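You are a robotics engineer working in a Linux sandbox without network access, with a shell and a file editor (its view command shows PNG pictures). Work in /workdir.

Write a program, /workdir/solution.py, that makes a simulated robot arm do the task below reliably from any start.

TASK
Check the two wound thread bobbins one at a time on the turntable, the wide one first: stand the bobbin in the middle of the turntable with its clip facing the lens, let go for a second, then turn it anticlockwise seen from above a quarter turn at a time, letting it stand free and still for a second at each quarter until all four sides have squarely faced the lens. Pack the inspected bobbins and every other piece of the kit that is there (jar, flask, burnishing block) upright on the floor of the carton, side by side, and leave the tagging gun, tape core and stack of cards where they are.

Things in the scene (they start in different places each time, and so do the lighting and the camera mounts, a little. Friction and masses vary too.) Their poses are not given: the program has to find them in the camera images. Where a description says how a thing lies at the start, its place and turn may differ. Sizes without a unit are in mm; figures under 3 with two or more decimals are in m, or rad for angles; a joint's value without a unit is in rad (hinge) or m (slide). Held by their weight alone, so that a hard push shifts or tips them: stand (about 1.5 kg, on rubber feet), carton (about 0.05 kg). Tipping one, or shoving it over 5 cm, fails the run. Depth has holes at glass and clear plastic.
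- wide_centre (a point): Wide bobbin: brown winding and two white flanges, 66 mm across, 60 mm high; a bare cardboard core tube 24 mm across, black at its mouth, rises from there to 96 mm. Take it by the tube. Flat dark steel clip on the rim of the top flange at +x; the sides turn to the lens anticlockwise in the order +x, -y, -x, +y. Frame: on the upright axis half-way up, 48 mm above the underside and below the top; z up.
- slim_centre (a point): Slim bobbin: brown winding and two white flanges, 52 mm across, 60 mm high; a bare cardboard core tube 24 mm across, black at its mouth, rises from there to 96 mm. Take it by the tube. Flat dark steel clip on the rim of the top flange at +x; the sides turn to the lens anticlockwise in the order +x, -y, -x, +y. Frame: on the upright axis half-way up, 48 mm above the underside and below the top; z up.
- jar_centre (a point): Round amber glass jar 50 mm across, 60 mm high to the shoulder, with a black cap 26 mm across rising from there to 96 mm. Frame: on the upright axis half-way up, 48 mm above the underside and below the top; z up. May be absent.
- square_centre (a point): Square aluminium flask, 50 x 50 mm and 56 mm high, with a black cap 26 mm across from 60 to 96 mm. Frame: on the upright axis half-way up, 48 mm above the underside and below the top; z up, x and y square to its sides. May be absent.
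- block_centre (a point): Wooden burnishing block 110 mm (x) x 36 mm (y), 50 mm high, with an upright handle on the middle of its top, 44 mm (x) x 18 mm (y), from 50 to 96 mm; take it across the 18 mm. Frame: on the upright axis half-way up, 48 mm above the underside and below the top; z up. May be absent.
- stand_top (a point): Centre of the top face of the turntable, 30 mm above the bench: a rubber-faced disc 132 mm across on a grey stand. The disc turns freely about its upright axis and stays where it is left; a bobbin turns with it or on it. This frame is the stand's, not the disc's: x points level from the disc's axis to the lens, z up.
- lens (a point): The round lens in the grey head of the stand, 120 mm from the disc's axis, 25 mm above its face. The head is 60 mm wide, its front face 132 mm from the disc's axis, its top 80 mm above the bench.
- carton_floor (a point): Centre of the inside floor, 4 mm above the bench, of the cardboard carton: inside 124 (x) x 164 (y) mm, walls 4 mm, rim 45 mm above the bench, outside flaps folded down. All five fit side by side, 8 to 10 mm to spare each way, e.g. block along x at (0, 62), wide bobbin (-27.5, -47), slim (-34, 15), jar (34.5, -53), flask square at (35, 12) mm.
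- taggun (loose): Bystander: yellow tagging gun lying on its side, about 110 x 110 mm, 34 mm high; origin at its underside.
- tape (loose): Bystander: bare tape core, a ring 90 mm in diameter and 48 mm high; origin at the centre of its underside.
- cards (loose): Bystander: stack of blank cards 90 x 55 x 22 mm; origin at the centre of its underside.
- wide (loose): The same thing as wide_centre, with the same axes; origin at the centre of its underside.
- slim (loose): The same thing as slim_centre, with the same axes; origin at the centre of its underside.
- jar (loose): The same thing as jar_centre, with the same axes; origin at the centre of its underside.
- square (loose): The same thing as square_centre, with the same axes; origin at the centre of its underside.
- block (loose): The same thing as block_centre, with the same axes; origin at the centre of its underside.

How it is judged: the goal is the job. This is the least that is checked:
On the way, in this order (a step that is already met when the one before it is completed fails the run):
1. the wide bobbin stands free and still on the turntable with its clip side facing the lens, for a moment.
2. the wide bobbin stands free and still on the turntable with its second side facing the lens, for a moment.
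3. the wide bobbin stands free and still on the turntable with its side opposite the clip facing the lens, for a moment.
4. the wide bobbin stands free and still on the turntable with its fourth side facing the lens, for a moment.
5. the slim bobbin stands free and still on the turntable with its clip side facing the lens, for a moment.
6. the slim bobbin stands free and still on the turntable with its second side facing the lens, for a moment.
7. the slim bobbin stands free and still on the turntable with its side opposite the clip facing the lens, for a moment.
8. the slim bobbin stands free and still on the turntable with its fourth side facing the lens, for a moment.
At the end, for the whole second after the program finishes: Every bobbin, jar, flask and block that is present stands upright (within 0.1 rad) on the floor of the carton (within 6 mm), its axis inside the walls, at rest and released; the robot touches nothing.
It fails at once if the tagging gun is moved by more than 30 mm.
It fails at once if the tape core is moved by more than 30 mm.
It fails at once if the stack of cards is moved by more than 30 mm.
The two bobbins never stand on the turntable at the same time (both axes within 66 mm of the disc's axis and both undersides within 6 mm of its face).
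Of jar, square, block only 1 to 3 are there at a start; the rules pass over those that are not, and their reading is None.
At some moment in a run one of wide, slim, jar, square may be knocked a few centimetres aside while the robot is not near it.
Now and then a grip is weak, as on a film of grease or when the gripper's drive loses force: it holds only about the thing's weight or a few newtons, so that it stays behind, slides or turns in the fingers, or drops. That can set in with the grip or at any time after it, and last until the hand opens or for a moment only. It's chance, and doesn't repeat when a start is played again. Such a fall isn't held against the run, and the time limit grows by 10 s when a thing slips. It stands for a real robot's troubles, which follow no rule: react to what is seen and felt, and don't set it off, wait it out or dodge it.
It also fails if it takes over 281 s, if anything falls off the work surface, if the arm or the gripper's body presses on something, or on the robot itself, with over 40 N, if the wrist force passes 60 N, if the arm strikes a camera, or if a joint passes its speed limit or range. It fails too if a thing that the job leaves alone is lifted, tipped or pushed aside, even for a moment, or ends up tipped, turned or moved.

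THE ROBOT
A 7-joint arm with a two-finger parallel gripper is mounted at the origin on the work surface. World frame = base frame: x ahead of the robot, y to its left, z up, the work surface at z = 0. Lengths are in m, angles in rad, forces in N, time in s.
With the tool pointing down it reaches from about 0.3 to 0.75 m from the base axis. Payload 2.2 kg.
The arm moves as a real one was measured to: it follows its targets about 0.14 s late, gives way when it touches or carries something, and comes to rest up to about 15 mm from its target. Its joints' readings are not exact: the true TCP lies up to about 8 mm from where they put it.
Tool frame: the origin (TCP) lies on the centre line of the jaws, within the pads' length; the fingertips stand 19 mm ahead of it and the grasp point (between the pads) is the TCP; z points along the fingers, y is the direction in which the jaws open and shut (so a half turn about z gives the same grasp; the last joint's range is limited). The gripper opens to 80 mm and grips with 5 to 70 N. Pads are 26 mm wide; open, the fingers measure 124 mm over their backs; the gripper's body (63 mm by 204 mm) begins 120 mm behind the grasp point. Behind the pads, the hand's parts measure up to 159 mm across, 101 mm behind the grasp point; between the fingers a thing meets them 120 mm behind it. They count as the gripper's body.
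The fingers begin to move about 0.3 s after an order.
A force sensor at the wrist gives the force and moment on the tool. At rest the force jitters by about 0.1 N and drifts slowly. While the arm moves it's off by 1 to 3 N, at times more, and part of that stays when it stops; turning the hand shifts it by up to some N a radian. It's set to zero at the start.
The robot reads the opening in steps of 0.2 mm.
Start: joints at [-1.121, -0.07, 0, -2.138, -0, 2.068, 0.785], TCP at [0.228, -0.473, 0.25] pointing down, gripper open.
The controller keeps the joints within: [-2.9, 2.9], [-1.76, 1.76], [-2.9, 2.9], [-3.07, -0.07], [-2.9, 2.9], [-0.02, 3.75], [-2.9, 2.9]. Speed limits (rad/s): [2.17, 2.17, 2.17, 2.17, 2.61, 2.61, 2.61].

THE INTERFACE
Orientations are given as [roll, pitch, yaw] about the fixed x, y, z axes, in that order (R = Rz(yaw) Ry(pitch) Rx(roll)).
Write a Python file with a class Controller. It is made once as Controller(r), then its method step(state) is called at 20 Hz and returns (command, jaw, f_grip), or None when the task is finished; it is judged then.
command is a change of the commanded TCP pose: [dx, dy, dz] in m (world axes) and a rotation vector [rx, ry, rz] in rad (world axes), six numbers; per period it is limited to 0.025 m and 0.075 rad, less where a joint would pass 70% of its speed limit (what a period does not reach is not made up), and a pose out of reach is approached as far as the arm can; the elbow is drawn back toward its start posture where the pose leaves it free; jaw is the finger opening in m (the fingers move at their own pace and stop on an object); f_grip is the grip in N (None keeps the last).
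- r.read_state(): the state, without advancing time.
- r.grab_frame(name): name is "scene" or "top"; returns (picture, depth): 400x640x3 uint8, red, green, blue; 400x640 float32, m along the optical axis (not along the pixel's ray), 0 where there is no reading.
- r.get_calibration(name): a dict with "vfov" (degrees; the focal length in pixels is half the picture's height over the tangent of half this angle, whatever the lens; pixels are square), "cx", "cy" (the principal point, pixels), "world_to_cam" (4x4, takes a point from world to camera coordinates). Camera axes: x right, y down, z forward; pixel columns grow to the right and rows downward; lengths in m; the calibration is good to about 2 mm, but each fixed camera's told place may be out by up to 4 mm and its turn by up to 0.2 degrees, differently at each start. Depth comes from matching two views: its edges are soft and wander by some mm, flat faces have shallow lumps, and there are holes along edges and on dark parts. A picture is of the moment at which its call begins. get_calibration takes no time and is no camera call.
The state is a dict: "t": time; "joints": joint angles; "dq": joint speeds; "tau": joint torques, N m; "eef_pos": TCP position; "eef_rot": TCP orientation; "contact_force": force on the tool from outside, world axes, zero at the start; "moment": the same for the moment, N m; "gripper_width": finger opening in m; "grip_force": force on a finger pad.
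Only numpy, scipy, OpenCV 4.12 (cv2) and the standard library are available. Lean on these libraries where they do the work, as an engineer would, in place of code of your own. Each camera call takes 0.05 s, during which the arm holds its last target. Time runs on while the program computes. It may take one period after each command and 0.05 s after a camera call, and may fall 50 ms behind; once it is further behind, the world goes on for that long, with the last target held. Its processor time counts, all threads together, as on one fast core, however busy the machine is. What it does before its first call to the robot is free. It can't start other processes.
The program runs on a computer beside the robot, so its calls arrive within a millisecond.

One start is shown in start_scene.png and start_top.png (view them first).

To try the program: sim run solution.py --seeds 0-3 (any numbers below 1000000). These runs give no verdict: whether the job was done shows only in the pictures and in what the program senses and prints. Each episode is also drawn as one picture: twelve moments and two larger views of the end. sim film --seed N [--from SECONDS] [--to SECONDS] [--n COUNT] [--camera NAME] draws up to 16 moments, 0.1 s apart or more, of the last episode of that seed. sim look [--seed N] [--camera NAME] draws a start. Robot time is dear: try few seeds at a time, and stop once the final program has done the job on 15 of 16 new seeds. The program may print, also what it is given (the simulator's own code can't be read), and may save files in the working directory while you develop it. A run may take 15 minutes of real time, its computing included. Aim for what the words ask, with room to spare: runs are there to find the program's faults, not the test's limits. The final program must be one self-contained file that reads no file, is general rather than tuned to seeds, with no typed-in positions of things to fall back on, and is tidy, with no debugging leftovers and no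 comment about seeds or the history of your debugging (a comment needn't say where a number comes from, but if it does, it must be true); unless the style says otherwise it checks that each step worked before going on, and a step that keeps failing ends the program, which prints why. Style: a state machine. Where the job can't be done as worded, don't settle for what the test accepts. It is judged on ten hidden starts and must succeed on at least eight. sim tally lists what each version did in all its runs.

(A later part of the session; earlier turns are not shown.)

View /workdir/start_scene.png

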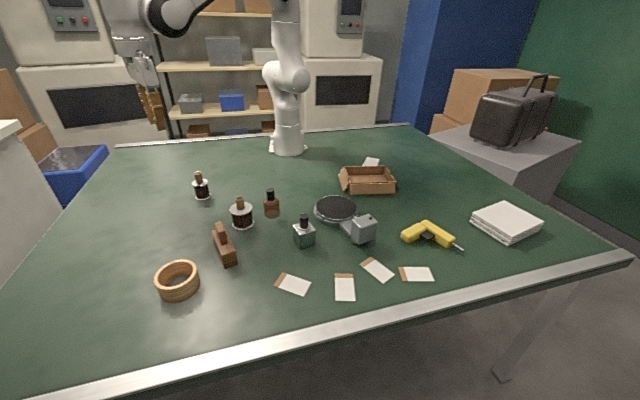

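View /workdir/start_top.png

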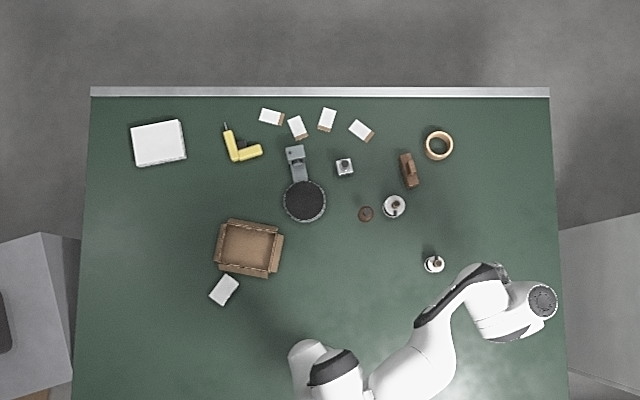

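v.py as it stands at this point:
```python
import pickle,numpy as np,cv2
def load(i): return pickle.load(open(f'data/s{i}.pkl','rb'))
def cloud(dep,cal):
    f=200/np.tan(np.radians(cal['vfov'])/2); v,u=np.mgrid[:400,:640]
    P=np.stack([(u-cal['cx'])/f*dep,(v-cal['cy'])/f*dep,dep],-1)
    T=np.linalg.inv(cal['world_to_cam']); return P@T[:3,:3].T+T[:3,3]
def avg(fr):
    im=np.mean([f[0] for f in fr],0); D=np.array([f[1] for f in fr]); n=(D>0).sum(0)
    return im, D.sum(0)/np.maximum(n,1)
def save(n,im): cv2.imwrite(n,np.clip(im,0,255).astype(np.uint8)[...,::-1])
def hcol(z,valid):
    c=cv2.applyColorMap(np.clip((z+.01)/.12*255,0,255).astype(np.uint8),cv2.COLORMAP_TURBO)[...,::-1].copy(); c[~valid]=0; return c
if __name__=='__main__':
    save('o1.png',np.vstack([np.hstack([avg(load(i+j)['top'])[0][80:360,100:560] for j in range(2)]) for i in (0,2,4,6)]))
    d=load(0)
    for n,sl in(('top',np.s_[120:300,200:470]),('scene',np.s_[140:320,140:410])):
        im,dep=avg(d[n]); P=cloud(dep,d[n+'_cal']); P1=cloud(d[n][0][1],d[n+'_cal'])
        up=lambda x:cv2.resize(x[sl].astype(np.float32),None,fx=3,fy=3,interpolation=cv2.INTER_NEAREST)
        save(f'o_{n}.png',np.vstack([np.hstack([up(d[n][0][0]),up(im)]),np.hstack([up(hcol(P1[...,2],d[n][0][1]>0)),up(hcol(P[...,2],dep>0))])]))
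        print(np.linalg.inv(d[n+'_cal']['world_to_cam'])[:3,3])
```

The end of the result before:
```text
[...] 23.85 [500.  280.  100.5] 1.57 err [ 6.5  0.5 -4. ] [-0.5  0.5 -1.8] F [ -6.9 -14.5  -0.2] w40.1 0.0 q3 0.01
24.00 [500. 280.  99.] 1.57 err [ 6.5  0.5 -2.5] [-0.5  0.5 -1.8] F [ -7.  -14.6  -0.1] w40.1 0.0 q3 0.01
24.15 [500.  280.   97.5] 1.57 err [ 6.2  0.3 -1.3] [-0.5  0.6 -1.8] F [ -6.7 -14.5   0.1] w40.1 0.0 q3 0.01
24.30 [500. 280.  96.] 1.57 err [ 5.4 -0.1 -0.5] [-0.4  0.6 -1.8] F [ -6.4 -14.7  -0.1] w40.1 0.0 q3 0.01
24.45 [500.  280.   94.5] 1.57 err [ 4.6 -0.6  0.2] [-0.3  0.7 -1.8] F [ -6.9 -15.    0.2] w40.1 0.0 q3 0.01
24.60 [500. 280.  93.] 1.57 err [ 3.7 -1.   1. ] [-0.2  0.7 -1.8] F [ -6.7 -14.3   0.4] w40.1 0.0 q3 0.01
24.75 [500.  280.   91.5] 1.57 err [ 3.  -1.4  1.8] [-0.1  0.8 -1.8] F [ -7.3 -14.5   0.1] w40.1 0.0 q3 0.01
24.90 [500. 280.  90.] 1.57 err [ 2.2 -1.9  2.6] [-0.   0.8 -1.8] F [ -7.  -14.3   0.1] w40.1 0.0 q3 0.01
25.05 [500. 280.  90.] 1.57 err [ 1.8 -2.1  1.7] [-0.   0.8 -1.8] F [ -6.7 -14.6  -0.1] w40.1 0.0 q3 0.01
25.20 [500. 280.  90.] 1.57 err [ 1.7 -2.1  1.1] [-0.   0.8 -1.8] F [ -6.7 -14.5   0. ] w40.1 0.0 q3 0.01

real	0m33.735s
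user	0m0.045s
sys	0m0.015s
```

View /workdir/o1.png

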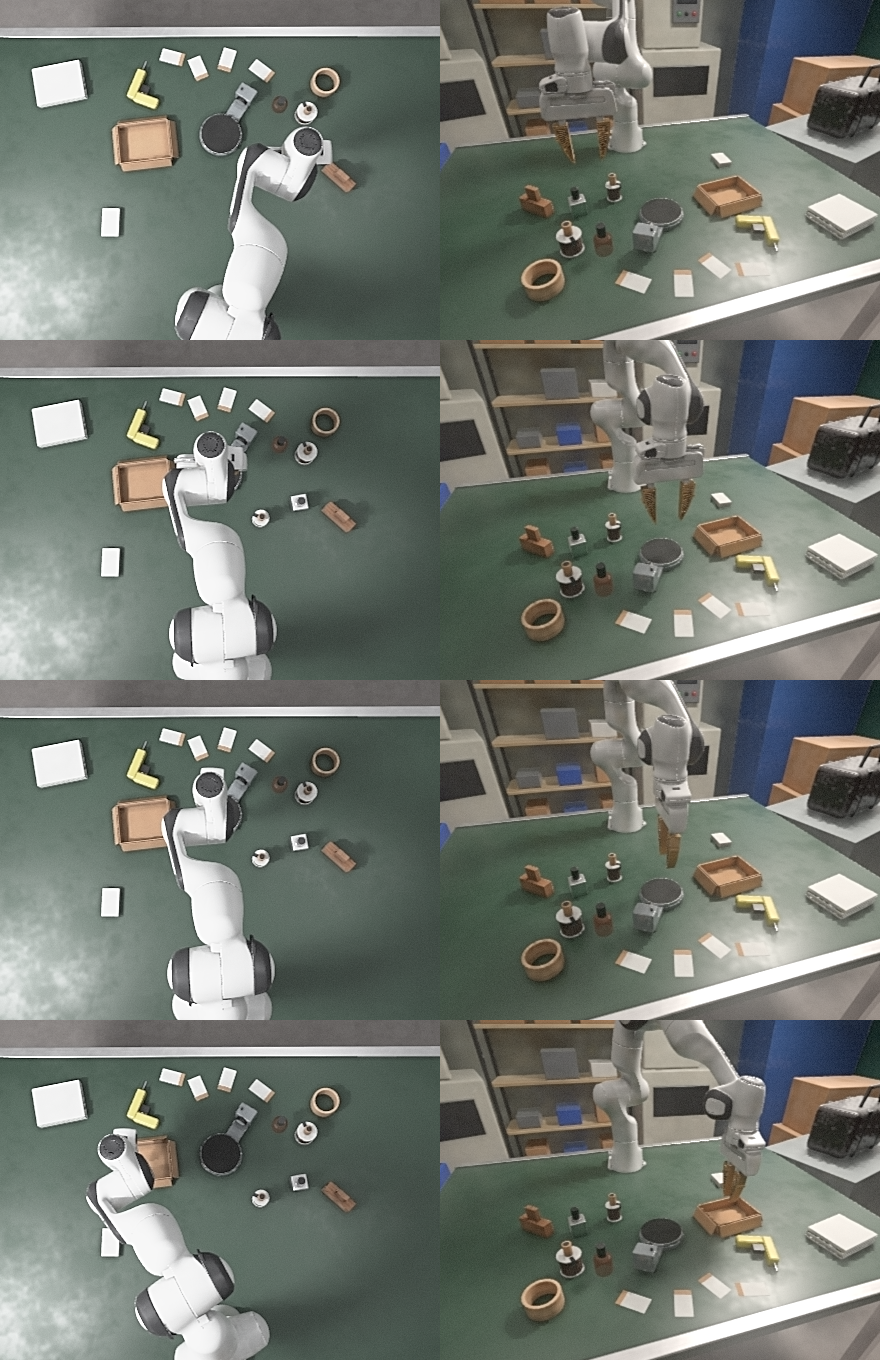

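```bash
cd /workdir; cat > exp2.py <<'E'
import numpy as np, pickle
from scipy.spatial.transform import Rotation as R
def rot(y): return R.from_euler('xyz',[np.pi,0,y])
class Controller:
    def __init__(s,r): s.r=r; s.g=s.run(); s.log=[]; s.hist=[]; s.I=np.zeros(6); s.off=np.zeros(6); s.k=(0,0,0); s.tag=''; s.ep=np.zeros(6)
    def step(s,st):
        s.st=st
        if not s.log: s.c=np.r_[st['eef_pos'],st['eef_rot'][2]]; s.hist=[s.c.copy()]*6
        try: d=next(s.g)
        except StopIteration:
            pickle.dump(s.log,open('/workdir/data/exp2.pkl','wb')); return None
        s.c=s.c+d; s.hist.append(s.c.copy())
        ref=(s.hist[-4]*.7+s.hist[-5]*.3)
        e=np.r_[ref[:3]-st['eef_pos'],(rot(ref[3])*R.from_euler('xyz',st['eef_rot']).inv()).as_rotvec()]
        lim=np.array([.003]*3+[.01,.01,.025]); ec=np.clip(e,-lim,lim)
        kp,ki,kd=s.k
        s.I=np.clip(s.I+ki*.05*ec,-6*lim,6*lim)
        off=s.I+kp*ec+kd*(ec-s.ep)/.05; s.ep=ec
        out=np.r_[d[:3],0,0,d[3]]+off-s.off; s.off=off
        s.log.append((st,s.c.copy(),e,off,s.tag,s.k))
        return out,.04,20
    def mv(s,p,T,w,tag):
        a=s.c.copy(); n=int(T*20); s.tag=tag
        for i in range(1,n+1):
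            u=i/n; yield a+(np.array(p)-a)*(u*u*(3-2*u))-s.c
        s.tag=tag+'w'
        for i in range(int(w*20)): yield np.zeros(4)
    def run(s):
        yield np.zeros(4)
        yield from s.mv([.5,-.0,.22,0],2,.1,'')
        for k in [(0,4,0),(1,5,0),(1,9,0.05),(2,10,.1)]:
            s.k=k
            yield from s.mv([.45,.28,.22,.8],1.3,0.2,'trav')
            yield from s.mv([.45,.28,.17,.8],.7,1.,'d1')
            yield from s.mv([.45,.28,.11,.8],1.6,.8,'d2')
            yield from s.mv([.45,.28,.22,.8],.7,0,'up')
            yield from s.mv([.5,0,.22,0],1.3,1.5,'back')
E
sim run exp2.py --seeds 1; cat > a2.py <<'E'
from v import *
log=pickle.load(open('data/exp2.pkl','rb'))
H=np.full((1200,1600,3),255,np.uint8)
cols=[(255,0,0),(0,160,0),(0,0,255)]
ks=[]
for l in log:
    if l[5] not in ks and l[5]!=(0,0,0): ks.append(l[5])
for r,k in enumerate(ks):
    L=[l for l in log if l[5]==k]; y0=150+300*r
    for m in range(-4,5): cv2.line(H,(0,y0+m*20),(1600,y0+m*20),(200,200,200) if m else (0,0,0))
    for i,l in enumerate(L):
        if i==0 or l[4]!=L[i-1][4]: cv2.line(H,(i*8,y0-140),(i*8,y0+140),(150,150,150)); cv2.putText(H,l[4],(i*8,y0-120+(i%2)*15),0,.5,(0,0,0))
    for c in range(3): cv2.polylines(H,[np.array([(i*8,y0-np.clip(l[2][c]*2e4,-140,140)) for i,l in enumerate(L)],np.int32)],False,cols[c],2)
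    for c,co in((3,(255,160,160)),(4,(130,220,130)),(5,(200,0,200))): cv2.polylines(H,[np.array([(i*8,y0-np.clip(np.degrees(l[2][c])*20,-140,140)) for i,l in enumerate(L)],np.int32)],False,co,1)
    cv2.polylines(H,[np.array([(i*8,y0+120-l[0]['contact_force'][2]*10) for i,l in enumerate(L)],np.int32)],False,(0,0,0),1)
    cv2.putText(H,str(k),(1480,y0-100),0,.6,(0,0,0))
save('o1.png',H)
E
python3 a2.py
```

View /workdir/o1.png

```text
seed 1: ran (39.85 s)
  peaks (forces smoothed over 0.04 s; joint_speed as a share of its limit): {'wrist_N': 3.3, 'joint_speed': 0.34}
seed 1 drawn, picture: /workdir/pics/film_10_1.png
1 run
```

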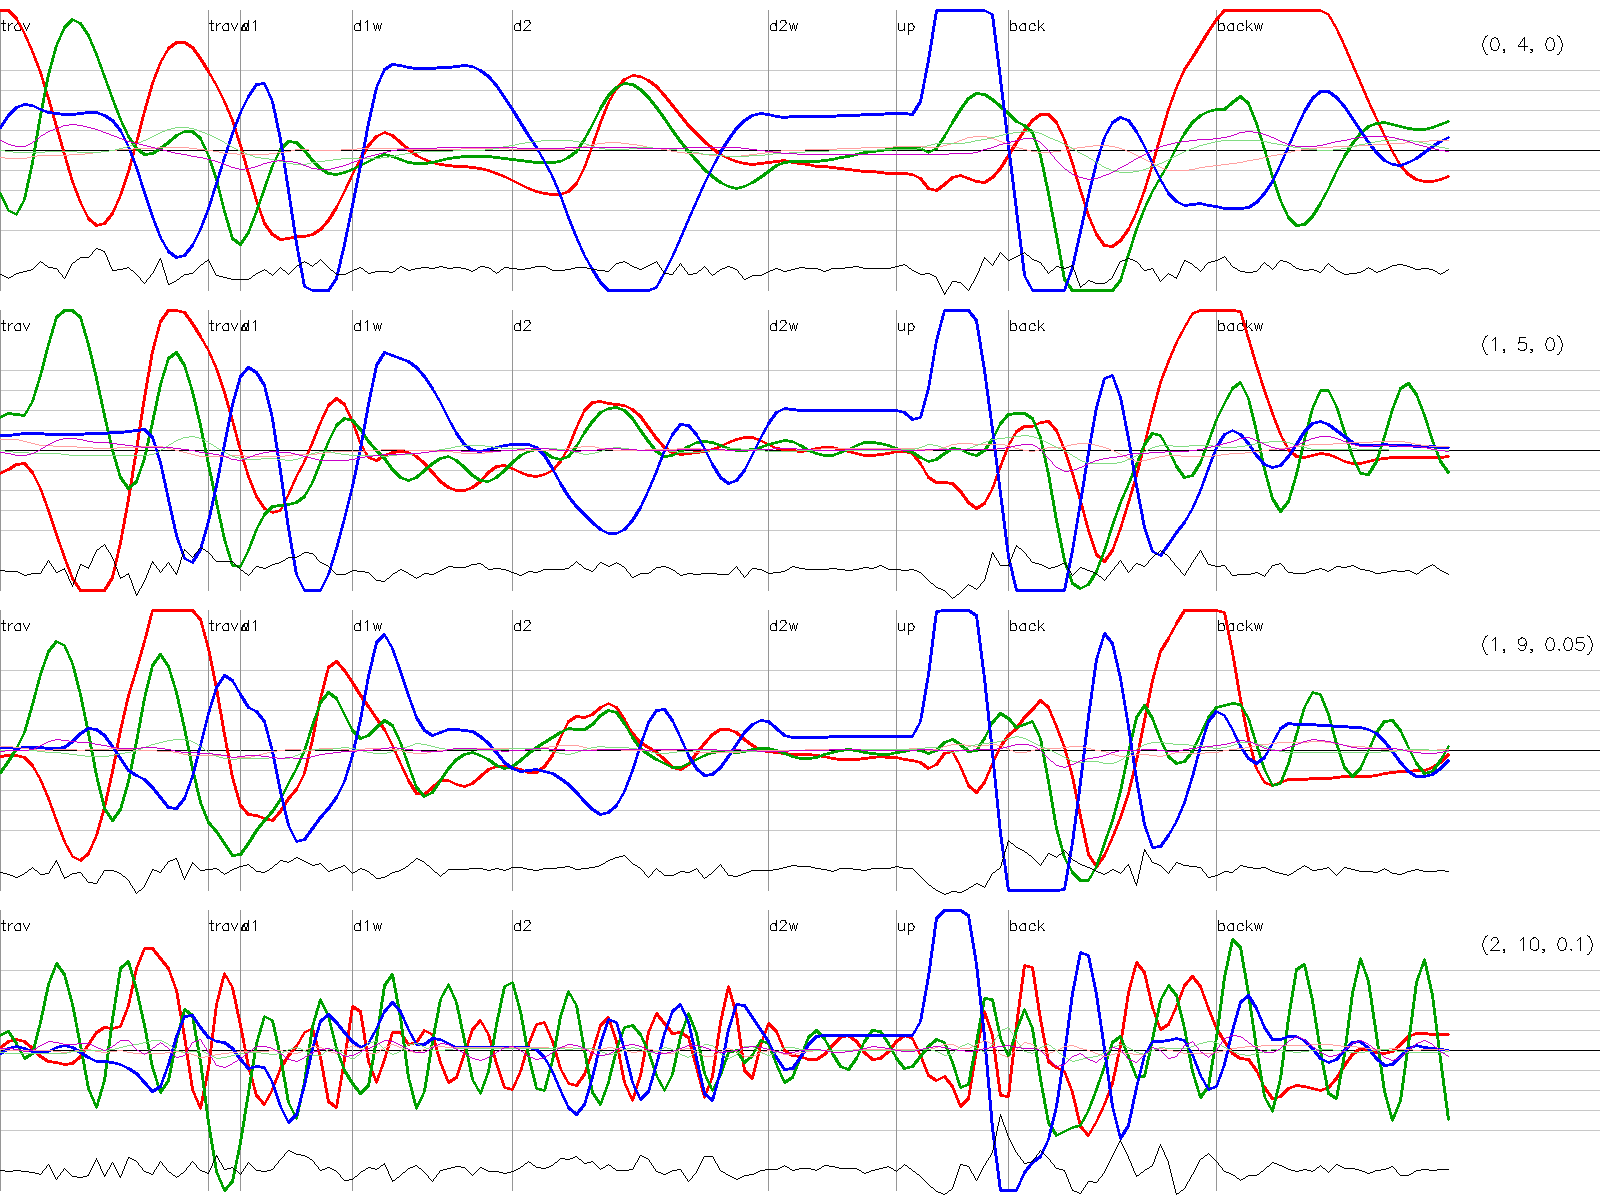

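```bash
cd /workdir; cat > v3.py <<'E'
from v import *
from scipy import ndimage as ni
def proj(P,cal):
    f=200/np.tan(np.radians(cal['vfov'])/2); T=cal['world_to_cam']; C=P@T[:3,:3].T+T[:3,3]
    return np.stack([C[...,0]/C[...,2]*f+cal['cx'],C[...,1]/C[...,2]*f+cal['cy']],-1)
rows=[];bob=[]
for i in range(8):
    d=load(i); im,dep=avg(d['top']); P=cloud(dep,d['top_cal'])
    red=(im[...,0]-im[...,1]>12); lab,n=ni.label(red); 
    ok=(np.hypot(P[...,0],P[...,1])<.8)&(P[...,2]>-.02)
    k=np.argmax(np.bincount(lab[ok])[1:])+1; c=P[(lab==k)&ok].mean(0); r=[]
    for n in('top','scene'):
        u,v=proj(c,d[n+'_cal']).astype(int); r.append(cv2.resize(avg(d[n])[0][v-40:v+40,u-45:u+45],None,fx=4.4,fy=4.4,interpolation=cv2.INTER_CUBIC))
    rows.append(np.hstack(r))
    wh=ni.binary_fill_holes(im.min(-1)>190); lab,n=ni.label(wh)
    for k in range(1,n+1):
        m=(lab==k)&(dep>0)
        if 100<m.sum()<600 and .04<np.median(P[m][:,2])<.09:
            v,u=np.argwhere(m).mean(0).astype(int); bob.append(cv2.resize(im[v-16:v+16,u-16:u+16],None,fx=8,fy=8,interpolation=cv2.INTER_NEAREST))
save('o1.png',np.vstack([np.hstack(rows[i:i+2]) for i in (0,2,4,6)]))
bob+=[bob[0]*0]*18
save('o2.png',np.vstack([np.hstack(bob[i:i+6]) for i in (0,6,12)]))
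E
python3 v3.py
```

View /workdir/o1.png

View /workdir/o2.png

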